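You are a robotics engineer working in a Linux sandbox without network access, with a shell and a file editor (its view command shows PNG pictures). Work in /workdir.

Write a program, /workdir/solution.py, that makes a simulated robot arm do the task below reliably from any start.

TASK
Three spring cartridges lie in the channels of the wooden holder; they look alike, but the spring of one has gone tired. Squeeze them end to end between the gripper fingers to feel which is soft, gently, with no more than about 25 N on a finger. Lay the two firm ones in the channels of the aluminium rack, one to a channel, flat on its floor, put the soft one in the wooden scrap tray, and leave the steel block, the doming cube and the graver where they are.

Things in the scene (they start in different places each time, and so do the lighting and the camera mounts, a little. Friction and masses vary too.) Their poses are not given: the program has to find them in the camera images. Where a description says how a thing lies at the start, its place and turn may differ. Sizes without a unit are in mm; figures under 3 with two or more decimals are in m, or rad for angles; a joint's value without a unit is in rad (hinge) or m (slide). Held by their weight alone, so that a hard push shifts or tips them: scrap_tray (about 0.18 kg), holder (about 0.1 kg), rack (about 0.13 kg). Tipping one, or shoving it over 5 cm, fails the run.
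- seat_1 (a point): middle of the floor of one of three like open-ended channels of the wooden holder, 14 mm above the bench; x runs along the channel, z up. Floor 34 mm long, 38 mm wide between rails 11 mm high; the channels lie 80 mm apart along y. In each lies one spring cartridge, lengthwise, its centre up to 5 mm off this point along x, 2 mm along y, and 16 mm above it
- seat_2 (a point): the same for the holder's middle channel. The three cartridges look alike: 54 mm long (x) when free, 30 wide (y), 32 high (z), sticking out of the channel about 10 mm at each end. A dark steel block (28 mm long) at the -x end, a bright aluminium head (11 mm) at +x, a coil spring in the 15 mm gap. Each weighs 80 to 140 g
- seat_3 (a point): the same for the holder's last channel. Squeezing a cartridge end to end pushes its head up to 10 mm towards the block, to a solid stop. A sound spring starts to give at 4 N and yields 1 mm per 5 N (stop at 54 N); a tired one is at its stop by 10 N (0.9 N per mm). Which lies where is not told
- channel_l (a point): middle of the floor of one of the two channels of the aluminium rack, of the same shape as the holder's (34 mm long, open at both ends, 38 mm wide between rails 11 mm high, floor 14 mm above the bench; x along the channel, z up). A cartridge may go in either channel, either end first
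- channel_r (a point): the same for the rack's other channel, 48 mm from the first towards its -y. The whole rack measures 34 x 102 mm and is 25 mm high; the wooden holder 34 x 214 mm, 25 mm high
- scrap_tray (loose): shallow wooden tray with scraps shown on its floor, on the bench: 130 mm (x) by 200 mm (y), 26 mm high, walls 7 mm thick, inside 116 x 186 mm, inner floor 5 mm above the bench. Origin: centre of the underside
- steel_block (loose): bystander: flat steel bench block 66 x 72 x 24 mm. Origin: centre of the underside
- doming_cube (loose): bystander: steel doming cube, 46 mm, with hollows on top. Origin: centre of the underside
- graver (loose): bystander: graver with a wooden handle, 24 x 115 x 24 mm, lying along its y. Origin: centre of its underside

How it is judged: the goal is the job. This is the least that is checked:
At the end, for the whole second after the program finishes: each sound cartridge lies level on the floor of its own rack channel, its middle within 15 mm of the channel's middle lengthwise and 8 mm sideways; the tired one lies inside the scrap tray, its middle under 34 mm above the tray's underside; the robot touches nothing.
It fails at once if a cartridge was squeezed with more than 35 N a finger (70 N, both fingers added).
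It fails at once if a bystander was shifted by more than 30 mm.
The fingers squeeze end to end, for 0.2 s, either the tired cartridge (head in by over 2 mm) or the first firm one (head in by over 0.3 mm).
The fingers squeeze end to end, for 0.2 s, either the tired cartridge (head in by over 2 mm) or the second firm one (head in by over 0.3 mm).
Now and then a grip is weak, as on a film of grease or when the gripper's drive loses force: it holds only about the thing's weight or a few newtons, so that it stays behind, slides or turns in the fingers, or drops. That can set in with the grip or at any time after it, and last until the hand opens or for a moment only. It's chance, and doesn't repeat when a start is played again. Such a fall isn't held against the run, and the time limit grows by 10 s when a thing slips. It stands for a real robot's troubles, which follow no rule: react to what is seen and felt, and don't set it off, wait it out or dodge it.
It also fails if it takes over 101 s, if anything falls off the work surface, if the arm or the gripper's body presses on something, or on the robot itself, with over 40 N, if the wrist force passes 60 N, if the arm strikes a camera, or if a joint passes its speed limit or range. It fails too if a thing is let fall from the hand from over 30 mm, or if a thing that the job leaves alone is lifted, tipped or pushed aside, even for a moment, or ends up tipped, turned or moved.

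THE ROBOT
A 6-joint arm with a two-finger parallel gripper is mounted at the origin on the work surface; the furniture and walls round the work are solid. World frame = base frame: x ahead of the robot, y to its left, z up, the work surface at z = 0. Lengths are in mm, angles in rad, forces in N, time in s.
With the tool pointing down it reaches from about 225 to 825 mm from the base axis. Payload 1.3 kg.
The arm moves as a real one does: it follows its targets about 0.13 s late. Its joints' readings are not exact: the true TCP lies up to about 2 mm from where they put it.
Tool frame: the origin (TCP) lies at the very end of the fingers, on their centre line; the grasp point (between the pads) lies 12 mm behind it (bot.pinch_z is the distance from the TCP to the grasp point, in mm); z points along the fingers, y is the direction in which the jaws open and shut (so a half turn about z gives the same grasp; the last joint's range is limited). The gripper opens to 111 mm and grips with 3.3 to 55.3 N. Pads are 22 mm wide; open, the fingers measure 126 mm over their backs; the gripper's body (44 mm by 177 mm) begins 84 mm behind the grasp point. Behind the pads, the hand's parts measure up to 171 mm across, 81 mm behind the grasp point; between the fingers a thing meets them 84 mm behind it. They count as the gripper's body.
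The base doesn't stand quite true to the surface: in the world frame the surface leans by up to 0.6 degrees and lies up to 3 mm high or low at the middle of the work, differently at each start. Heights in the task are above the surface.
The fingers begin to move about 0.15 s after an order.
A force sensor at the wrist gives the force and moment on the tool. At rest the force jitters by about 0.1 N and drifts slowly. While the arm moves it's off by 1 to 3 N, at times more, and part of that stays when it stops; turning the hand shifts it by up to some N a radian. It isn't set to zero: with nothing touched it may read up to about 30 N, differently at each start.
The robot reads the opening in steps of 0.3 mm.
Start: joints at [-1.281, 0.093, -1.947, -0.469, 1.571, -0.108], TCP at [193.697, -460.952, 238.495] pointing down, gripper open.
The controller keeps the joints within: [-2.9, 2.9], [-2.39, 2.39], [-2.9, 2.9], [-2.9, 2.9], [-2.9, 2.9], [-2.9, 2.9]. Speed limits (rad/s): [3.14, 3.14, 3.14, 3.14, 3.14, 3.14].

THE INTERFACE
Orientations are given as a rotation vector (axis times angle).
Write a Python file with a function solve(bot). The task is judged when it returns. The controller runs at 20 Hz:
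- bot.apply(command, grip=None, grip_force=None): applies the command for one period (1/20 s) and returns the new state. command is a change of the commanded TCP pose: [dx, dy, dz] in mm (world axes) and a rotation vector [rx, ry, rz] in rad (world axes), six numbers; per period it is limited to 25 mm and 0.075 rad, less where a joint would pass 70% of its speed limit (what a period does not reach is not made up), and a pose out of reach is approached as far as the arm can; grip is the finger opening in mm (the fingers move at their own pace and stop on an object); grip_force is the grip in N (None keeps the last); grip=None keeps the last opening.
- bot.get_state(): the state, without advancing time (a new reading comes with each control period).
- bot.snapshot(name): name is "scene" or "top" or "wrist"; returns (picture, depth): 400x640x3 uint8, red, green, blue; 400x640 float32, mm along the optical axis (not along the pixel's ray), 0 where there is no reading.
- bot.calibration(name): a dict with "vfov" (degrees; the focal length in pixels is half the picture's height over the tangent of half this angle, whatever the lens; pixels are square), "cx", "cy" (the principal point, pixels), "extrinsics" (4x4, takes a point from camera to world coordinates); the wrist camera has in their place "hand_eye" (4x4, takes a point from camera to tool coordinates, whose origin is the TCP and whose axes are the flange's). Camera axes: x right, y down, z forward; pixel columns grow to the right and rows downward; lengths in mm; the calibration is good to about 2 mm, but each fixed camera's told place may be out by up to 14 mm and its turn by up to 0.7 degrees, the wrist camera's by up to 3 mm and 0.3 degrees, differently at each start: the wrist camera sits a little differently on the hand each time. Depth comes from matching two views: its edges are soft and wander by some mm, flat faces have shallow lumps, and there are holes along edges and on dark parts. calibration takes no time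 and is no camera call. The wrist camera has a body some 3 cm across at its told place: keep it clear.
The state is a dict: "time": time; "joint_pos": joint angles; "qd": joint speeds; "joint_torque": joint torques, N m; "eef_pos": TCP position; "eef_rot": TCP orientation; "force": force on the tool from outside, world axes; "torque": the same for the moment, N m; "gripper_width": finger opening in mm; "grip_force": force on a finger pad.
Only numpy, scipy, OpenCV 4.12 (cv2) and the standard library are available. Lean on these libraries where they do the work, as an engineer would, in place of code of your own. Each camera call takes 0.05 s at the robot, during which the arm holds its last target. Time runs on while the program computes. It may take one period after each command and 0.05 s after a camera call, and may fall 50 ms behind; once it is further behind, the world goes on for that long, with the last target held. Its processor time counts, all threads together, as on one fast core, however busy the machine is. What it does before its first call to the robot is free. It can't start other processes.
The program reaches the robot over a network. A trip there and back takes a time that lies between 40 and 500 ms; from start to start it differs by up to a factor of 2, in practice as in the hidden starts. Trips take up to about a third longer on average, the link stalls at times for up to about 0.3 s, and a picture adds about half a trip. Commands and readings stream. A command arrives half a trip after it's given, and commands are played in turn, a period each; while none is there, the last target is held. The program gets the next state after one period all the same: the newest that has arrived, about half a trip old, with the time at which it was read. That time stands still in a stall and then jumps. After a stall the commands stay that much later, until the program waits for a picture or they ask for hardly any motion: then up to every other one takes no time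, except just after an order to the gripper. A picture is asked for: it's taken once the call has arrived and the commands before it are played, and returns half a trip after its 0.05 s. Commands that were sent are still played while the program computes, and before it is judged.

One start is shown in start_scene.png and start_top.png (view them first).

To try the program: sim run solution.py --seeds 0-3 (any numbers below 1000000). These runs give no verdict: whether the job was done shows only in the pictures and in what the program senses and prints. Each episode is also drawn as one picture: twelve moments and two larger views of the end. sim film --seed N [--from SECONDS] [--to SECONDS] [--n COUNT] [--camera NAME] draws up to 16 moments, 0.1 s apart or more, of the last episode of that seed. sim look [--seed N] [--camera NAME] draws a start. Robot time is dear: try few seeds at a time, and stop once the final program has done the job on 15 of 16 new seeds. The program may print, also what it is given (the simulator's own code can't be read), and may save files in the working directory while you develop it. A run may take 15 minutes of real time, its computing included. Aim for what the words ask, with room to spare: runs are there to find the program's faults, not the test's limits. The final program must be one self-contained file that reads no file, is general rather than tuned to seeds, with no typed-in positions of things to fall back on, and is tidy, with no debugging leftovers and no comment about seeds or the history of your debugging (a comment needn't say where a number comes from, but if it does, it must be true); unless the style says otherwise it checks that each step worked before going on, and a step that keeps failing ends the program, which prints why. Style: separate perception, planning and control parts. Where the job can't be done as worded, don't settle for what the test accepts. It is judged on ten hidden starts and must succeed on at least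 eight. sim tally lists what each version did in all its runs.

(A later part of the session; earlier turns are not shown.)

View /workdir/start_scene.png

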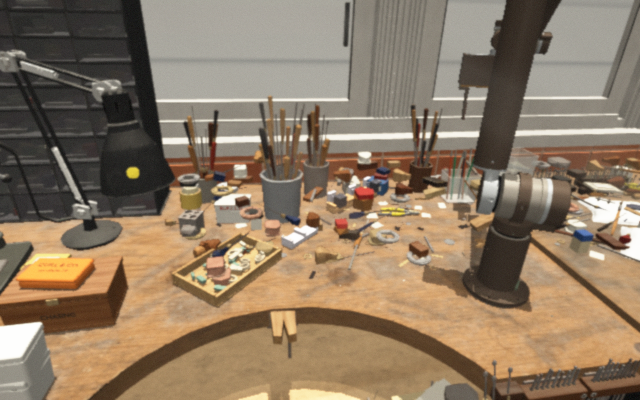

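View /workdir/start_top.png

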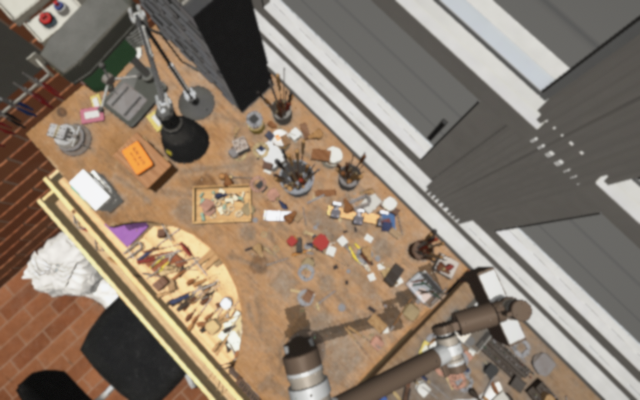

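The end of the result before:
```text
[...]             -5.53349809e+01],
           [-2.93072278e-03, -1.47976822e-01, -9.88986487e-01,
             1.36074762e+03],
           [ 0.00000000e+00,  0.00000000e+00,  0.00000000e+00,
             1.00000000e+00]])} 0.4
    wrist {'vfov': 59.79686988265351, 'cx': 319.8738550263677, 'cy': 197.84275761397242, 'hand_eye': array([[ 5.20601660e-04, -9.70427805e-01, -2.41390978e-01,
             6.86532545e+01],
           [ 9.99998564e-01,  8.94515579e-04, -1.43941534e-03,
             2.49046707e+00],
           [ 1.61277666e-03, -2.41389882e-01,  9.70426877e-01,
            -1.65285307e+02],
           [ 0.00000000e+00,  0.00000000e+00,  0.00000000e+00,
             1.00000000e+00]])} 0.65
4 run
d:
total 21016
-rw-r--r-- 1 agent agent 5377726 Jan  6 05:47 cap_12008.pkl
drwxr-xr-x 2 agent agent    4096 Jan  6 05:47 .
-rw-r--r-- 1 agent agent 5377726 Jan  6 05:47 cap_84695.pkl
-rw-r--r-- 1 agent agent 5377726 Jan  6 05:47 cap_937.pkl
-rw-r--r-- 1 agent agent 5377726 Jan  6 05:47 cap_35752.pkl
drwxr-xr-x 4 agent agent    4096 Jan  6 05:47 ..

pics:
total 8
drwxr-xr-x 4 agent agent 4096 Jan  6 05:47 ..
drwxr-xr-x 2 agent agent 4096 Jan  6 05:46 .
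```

```bash
cd /workdir; ls -ltr --time-style=full-iso d; cat > ortho.py <<'E'
import numpy as np,cv2,pickle,glob,os
def cloud(d,c,T):
    f=200/np.tan(np.radians(c['vfov'])/2)
    v,u=np.mgrid[:400,:640]
    P=np.stack([(u-c['cx'])/f*d,(v-c['cy'])/f*d,d],-1)
    return P@T[:3,:3].T+T[:3,3]
if __name__=='__main__':
  A=[];B=[]
  for fn in sorted(glob.glob('d/cap_*.pkl'),key=os.path.getmtime):
    o=pickle.load(open(fn,'rb'))
    (im,d),c=o['top'];P=cloud(d,c,c['extrinsics'])
    h=cv2.applyColorMap(np.clip((P[...,2]+20)/120*255,0,255).astype(np.uint8),cv2.COLORMAP_JET);h[d==0]=0
    sl=np.s_[90:340,160:480]
    A.append(np.hstack([cv2.resize(x[sl],None,fx=2.5,fy=2.5,interpolation=cv2.INTER_CUBIC) for x in (im[...,::-1],h)]))
  cv2.imwrite('pics/a.png',np.vstack(A[:2]));cv2.imwrite('pics/b.png',np.vstack(A[2:]))
  (im,d),c=o['wrist'];cv2.imwrite('pics/c.png',im[...,::-1])
E
python3 ortho.py
```

View /workdir/pics/a.png

View /workdir/pics/b.png

View /workdir/pics/c.png

```text
total 21008
-rw-r--r-- 1 agent agent 5377726 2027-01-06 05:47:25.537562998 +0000 cap_35752.pkl
-rw-r--r-- 1 agent agent 5377726 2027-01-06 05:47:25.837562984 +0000 cap_937.pkl
-rw-r--r-- 1 agent agent 5377726 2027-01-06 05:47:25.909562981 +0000 cap_84695.pkl
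-rw-r--r-- 1 agent agent 5377726 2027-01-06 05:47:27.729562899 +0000 cap_12008.pkl
```

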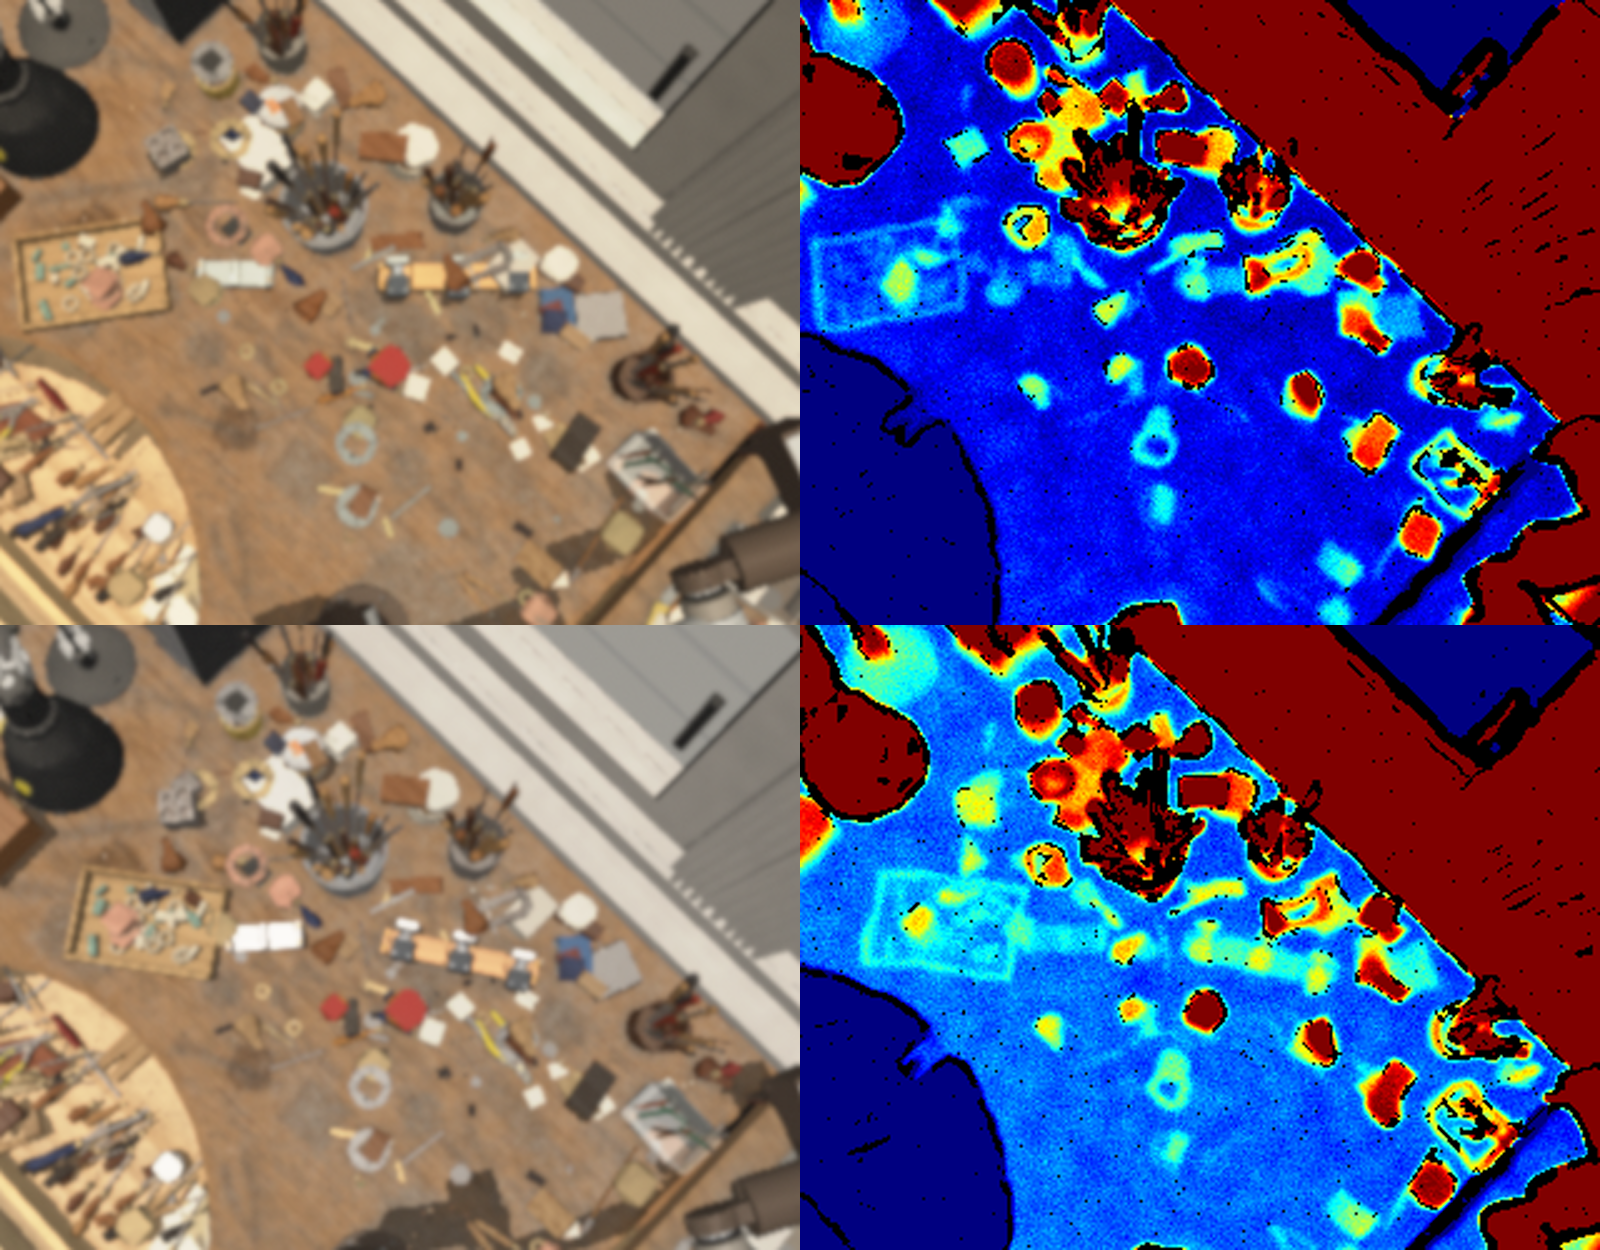

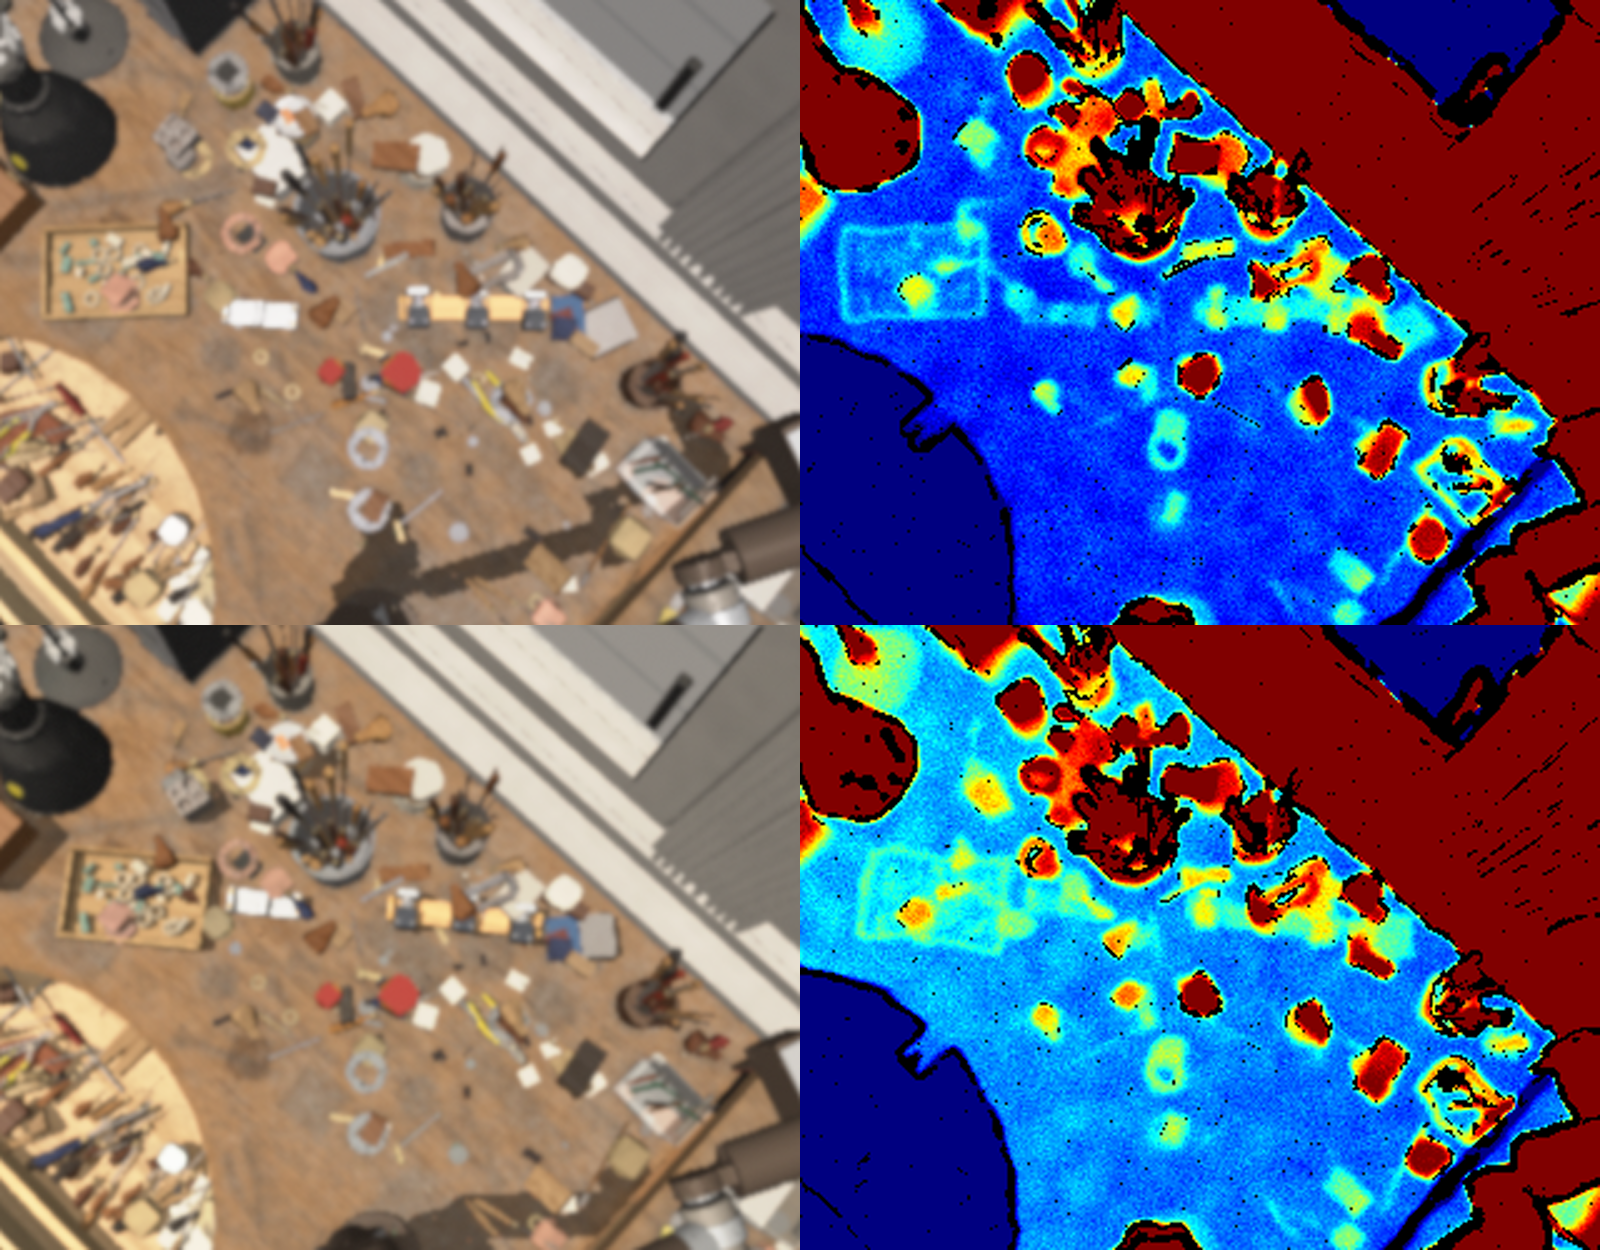

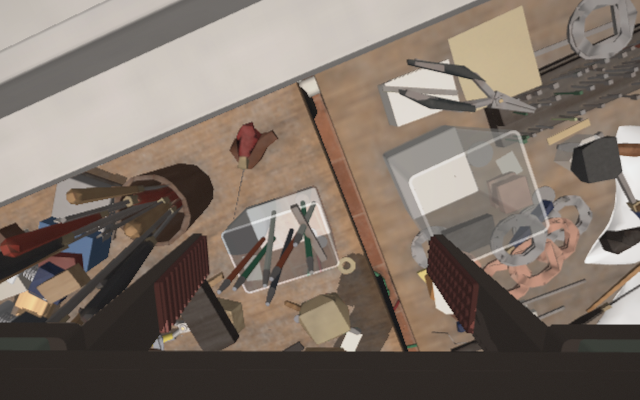

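```bash
cd /workdir; cat > o2.py <<'E'
from ortho import *
fs=sorted(glob.glob('d/cap_*.pkl'),key=os.path.getmtime)
o=pickle.load(open(fs[2],'rb'))
ims=[]
H=np.full((450,700),-50.);C=np.zeros((450,700,3),np.uint8)
for n in ['top','scene']:
    (im,d),c=o[n];P=cloud(d,c,c['extrinsics'])[d>0];col=im[d>0]
    k=P[:,2]<700;P=P[k];col=col[k]
    r=((850-P[:,0])/2).astype(int);q=((700-P[:,1])/2).astype(int)
    for i in np.argsort(P[:,2]):
        if 0<=r[i]<449 and 0<=q[i]<699:
            if P[i,2]>H[r[i],q[i]]: H[r[i]:r[i]+2,q[i]:q[i]+2]=P[i,2]
            if n=='top':C[r[i]:r[i]+2,q[i]:q[i]+2]=col[i,::-1]
h=cv2.applyColorMap(np.clip(H/400*255,0,255).astype(np.uint8),cv2.COLORMAP_TURBO)
out=[]
for x in (C,h):
    x=cv2.resize(x,None,fx=2,fy=2)
    for X in range(0,900,100): cv2.line(x,(0,850-X),(1400,850-X),(200,200,200));cv2.putText(x,str(X),(0,850-X),0,.5,(0,255,0))
    for Y in range(-600,700,100): cv2.line(x,(700-Y,0),(700-Y,900),(200,200,200));cv2.putText(x,str(Y),(700-Y,15),0,.5,(0,255,0))
    out.append(x)
cv2.imwrite('pics/a.png',np.vstack(out))
E
python3 o2.py; ls /workdir; sim look --seed 0 --camera side
```

View /workdir/pics/a.png

```text
cap.py
d
o2.py
ortho.py
pics
start_scene.png
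start_top.png
refused: cameras: scene, top, wrist
```

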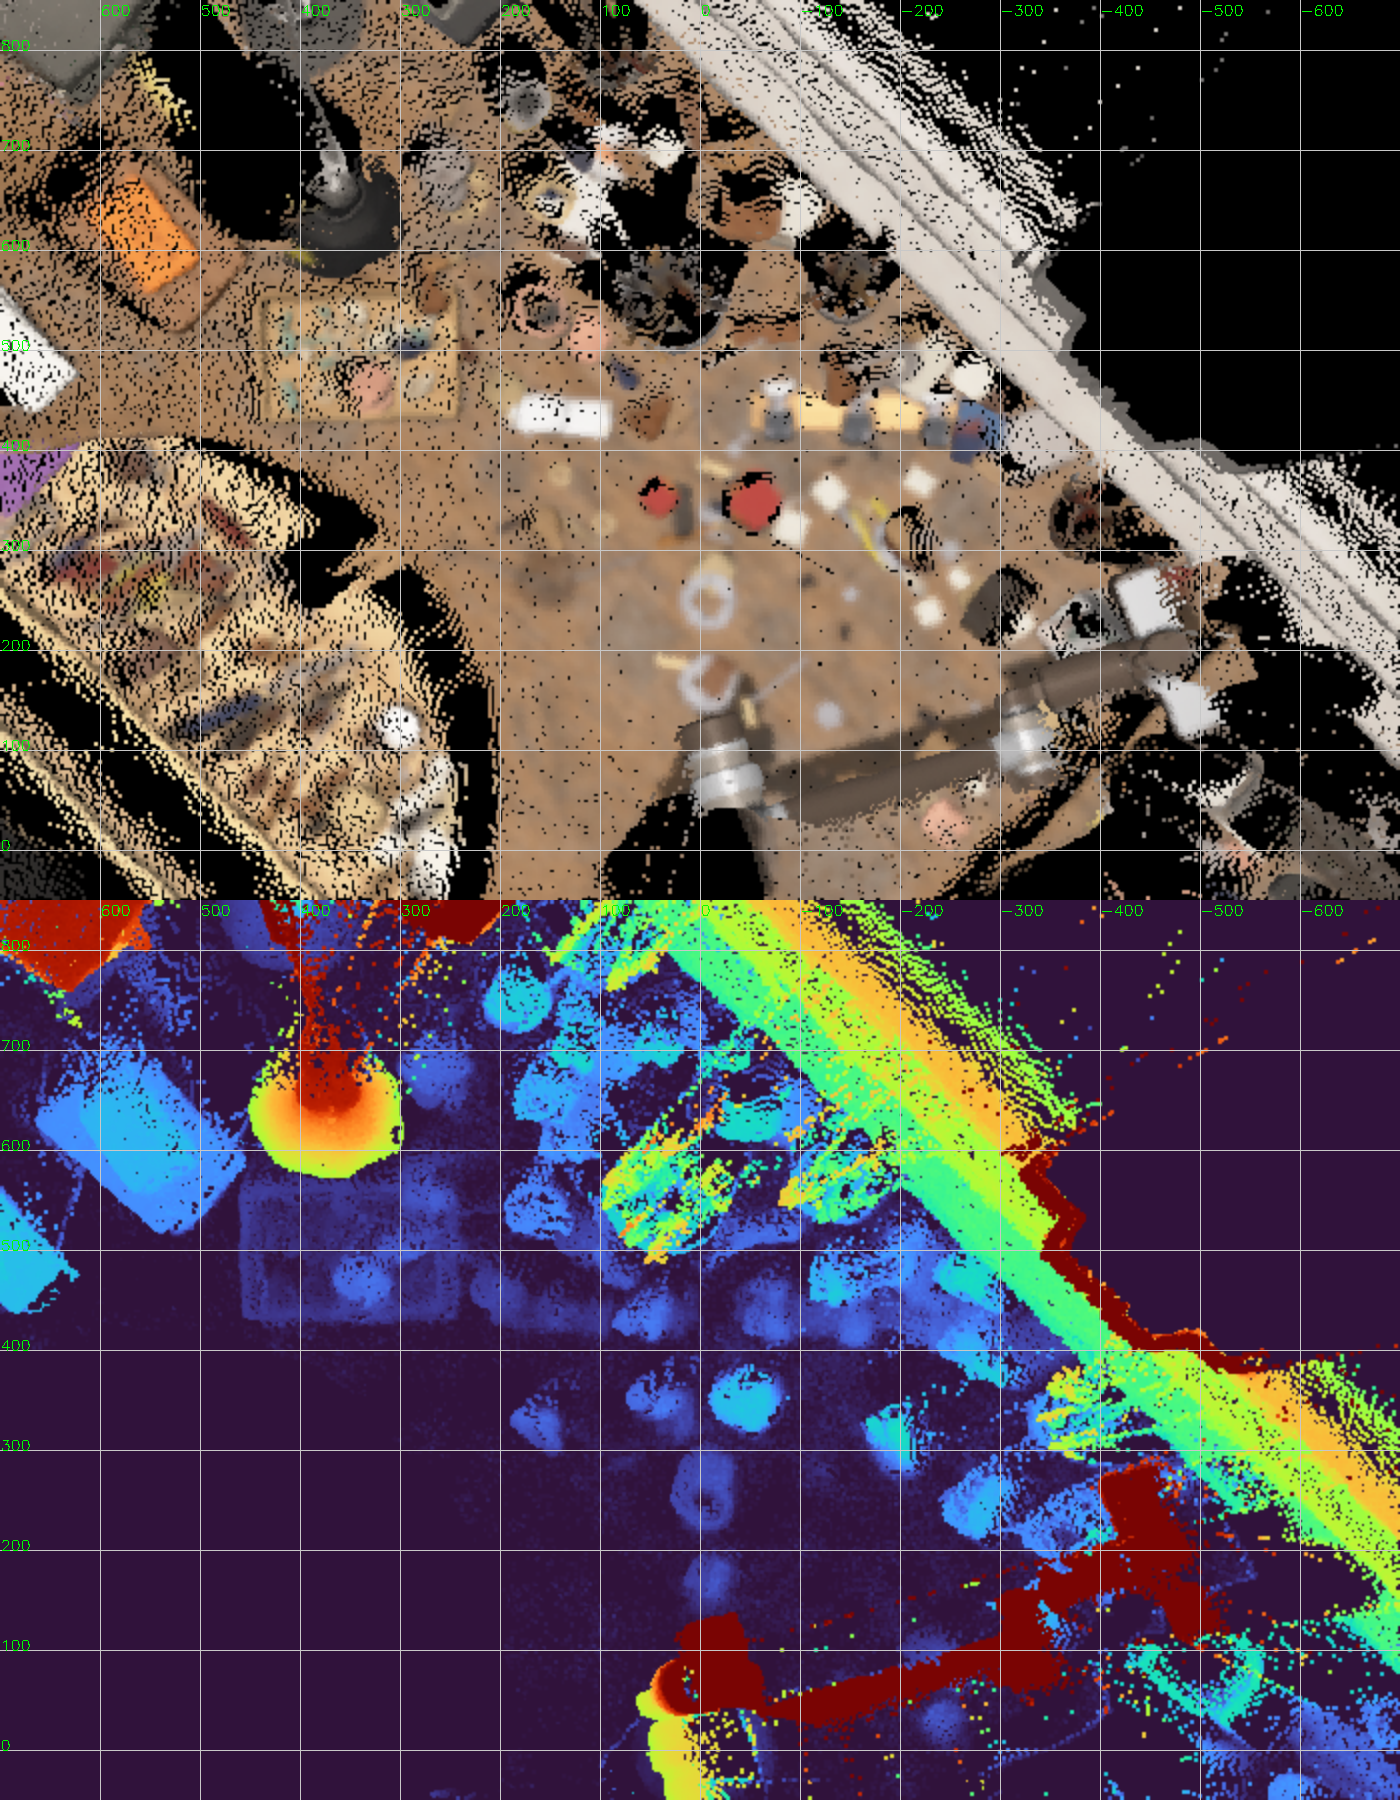

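```bash
cd /workdir; cat > cap2.py <<'E'
import numpy as np, pickle
from scipy.spatial.transform import Rotation as R
def down(yaw): return R.from_euler('z',yaw)*R.from_euler('x',np.pi)
def solve(bot):
    log=[];out={'shots':[]}
    for n in ['top','scene']: out[n]=(bot.snapshot(n),bot.calibration(n))
    for i in range(10): s=bot.apply([0]*6); log.append((None,s))
    cur=[s['eef_pos'].copy(),R.from_rotvec(s['eef_rot'])]
    def go(p,r,T):
        p0,r0=cur; p=np.array(p,float); w=(r*r0.inv()).as_rotvec(); n=int(T*20); a=0
        for i in range(1,n+1):
            t=i/n; b=t*t*(3-2*t)
            s=bot.apply(np.r_[(p-p0)*(b-a),w*(b-a)]); a=b; log.append((p0+(p-p0)*b,s))
        cur[:]=p,r
        for i in range(16): s=bot.apply([0]*6); log.append((p,s))
        print(p,np.round(s['eef_pos']-p,2),np.round((R.from_rotvec(s['eef_rot'])*r.inv()).as_rotvec(),4),np.round(s['joint_pos'],2),np.round(s['force'],1),s['time'])
    def shot():
        im=bot.snapshot('wrist'); s=bot.apply([0]*6); out['shots'].append((im,bot.calibration('wrist'),s))
    go([200,-380,320],down(-.8),1.2)
    go([400,-130,260],down(np.pi/2),2.8);shot()
    go([420,-150,150],down(np.pi/2),1);shot()
    go([400,-130,260],down(np.pi/2),1)
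    go([400,200,260],down(np.pi/2),1.5);shot()
    go([420,130,150],down(np.pi/2),1);shot()
    go([450,320,150],down(np.pi/2),1.2);shot()
    out['log']=log
    pickle.dump(out,open('d/w_%d.pkl'%int(out['top'][0][0][0].sum()%100000),'wb'))
E
sim run cap2.py --seeds 0-2
cat > v.py <<'E'
from ortho import *
from scipy.spatial.transform import Rotation as R
def camT(c,s):
    T=np.eye(4);T[:3,:3]=R.from_rotvec(s['eef_rot']).as_matrix();T[:3,3]=s['eef_pos'];return T@c['hand_eye']
if __name__=='__main__':
 for k,fn in enumerate(sorted(glob.glob('d/w_*.pkl'),key=os.path.getmtime)):
    o=pickle.load(open(fn,'rb'));A=[]
    for (im,d),c,s in o['shots']:
        P=cloud(d,c,camT(c,s))
        h=cv2.applyColorMap(np.clip((P[...,2]+10)/100*255,0,255).astype(np.uint8),cv2.COLORMAP_TURBO);h[d==0]=0
        A.append(np.hstack([im[...,::-1],h]))
    cv2.imwrite('pics/w%d.png'%k,np.vstack(A))
E
python3 v.py
```

View /workdir/pics/w0.png

View /workdir/pics/w1.png

```text
seed 0: ran (18.63 s)
  peaks (forces smoothed over 0.04 s; joint_speed as a share of its limit): {'wrist_N': 2.08, 'joint_speed': 0.27}
  printed:
    [ 200. -380.  320.] [ 1.42 -4.63 10.7 ] [-0.0243 -0.0168  0.0014] [-1.22 -0.16 -1.91 -0.21  1.58 -0.42] [  2.9   5.7 -10.3] 2.8
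    [ 400. -130.  260.] [ 0.25 -5.38 10.95] [ 0.0291 -0.0047 -0.0006] [-0.47 -0.13 -2.06 -0.34  1.6  -2.04] [ 2.4  4.4 -9.9] 6.3917
    [ 420. -150.  150.] [ 0.44 -5.33 11.15] [ 0.0297 -0.0056 -0.0017] [-0.49  0.1  -2.22 -0.73  1.6  -2.06] [ 2.3  4.4 -9.7] 8.4333
    [ 400. -130.  260.] [ 0.29 -5.14 10.8 ] [ 0.0299 -0.0048 -0.0012] [-0.47 -0.13 -2.06 -0.35  1.6  -2.04] [ 2.5  4.4 -9.9] 10.475
    [400. 200. 260.] [ 0.22 -5.2  10.92] [ 0.0281 -0.0055 -0.0009] [ 0.32 -0.08 -2.03 -0.39  1.6  -1.25] [  2.3   4.6 -10. ] 12.775
    [420. 130. 150.] [ 0.25 -4.5  11.18] [ 0.0294 -0.0058  0.0005] [ 0.15  0.07 -2.26 -0.77  1.6  -1.42] [ 2.3  4.4 -9.9] 14.8
    [450. 320. 150.] [ 0.47 -5.48 10.97] [ 0.0287 -0.0059 -0.0015] [ 0.5   0.31 -1.96 -0.71  1.59 -1.07] [ 2.3  4.5 -9.8] 17.025
seed 1: ran (19.13 s)
  peaks (forces smoothed over 0.04 s; joint_speed as a share of its limit): {'wrist_N': 1.87, 'joint_speed': 0.27}
  printed:
    [ 200. -380.  320.] [ 3.18 -1.07  1.41] [-0.0055 -0.0082  0.0042] [-1.21 -0.15 -1.93 -0.21  1.58 -0.41] [ 0.8 -5.  -2.7] 2.9
    [ 400. -130.  260.] [ 3.48 -0.29  1.5 ] [0.0103 0.0021 0.0069] [-0.44 -0.12 -2.08 -0.38  1.58 -2.02] [ 0.5 -4.5 -2.5] 6.5
    [ 420. -150.  150.] [ 3.26 -1.52  1.75] [0.0098 0.0015 0.0034] [-0.47  0.12 -2.23 -0.77  1.58 -2.04] [ 0.7 -4.5 -2.2] 8.625
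    [ 400. -130.  260.] [ 3.15 -1.03  1.32] [0.0102 0.0025 0.0045] [-0.45 -0.12 -2.08 -0.38  1.58 -2.02] [ 0.4 -4.5 -2.7] 10.725
    [400. 200. 260.] [ 2.89 -0.64  1.51] [0.0089 0.0018 0.0058] [ 0.34 -0.06 -2.03 -0.4   1.58 -1.24] [ 0.2 -4.4 -2.1] 13.025
    [420. 130. 150.] [ 3.27 -0.74  1.78] [0.0092 0.0012 0.0056] [ 0.17  0.1  -2.25 -0.79  1.58 -1.41] [ 0.5 -4.7 -2.4] 15.1083
    [450. 320. 150.] [ 3.31 -1.3   1.52] [0.0085 0.001  0.0046] [ 0.51  0.34 -1.94 -0.71  1.58 -1.06] [ 0.3 -4.5 -2.7] 17.4083
seed 2: ran (19.37 s)
  peaks (forces smoothed over 0.04 s; joint_speed as a share of its limit): {'wrist_N': 3.09, 'joint_speed': 0.33}
  printed:
    [ 200. -380.  320.] [-0.56 -5.23 10.4 ] [-0.025  -0.0142 -0.0018] [-1.22 -0.16 -1.92 -0.21  1.58 -0.42] [-0.  -1.9 -8.5] 3.0
    [ 400. -130.  260.] [-1.05 -5.61 10.64] [ 0.0284 -0.0068 -0.0034] [-0.47 -0.14 -2.06 -0.35  1.6  -2.04] [-0.7 -2.1 -8.7] 6.6
    [ 420. -150.  150.] [-0.72 -5.56 10.94] [ 0.0285 -0.0078 -0.0031] [-0.49  0.09 -2.22 -0.74  1.6  -2.06] [-0.2 -1.8 -8.7] 8.7083
    [ 400. -130.  260.] [-1.06 -5.42 10.24] [ 0.0291 -0.0063 -0.003 ] [-0.47 -0.14 -2.06 -0.35  1.6  -2.04] [-0.5 -1.9 -8.6] 10.8333
    [400. 200. 260.] [-1.04 -5.58 10.6 ] [ 0.0264 -0.0076 -0.0025] [ 0.32 -0.09 -2.03 -0.39  1.59 -1.25] [-0.3 -1.8 -8.3] 13.1667
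    [420. 130. 150.] [-1.   -4.62 10.9 ] [ 0.0283 -0.0078 -0.0008] [ 0.15  0.07 -2.26 -0.77  1.6  -1.42] [-0.6 -1.9 -8.2] 15.2917
    [450. 320. 150.] [-0.67 -5.88 10.68] [ 0.0272 -0.0081 -0.0032] [ 0.5   0.31 -1.96 -0.72  1.59 -1.06] [-0.4 -1.9 -8.5] 17.625
seed 0 drawn, picture: /workdir/pics/film_7_0.png
seed 1 drawn, picture: /workdir/pics/film_7_1.png
seed 2 drawn, picture: /workdir/pics/film_7_2.png
3 run
```

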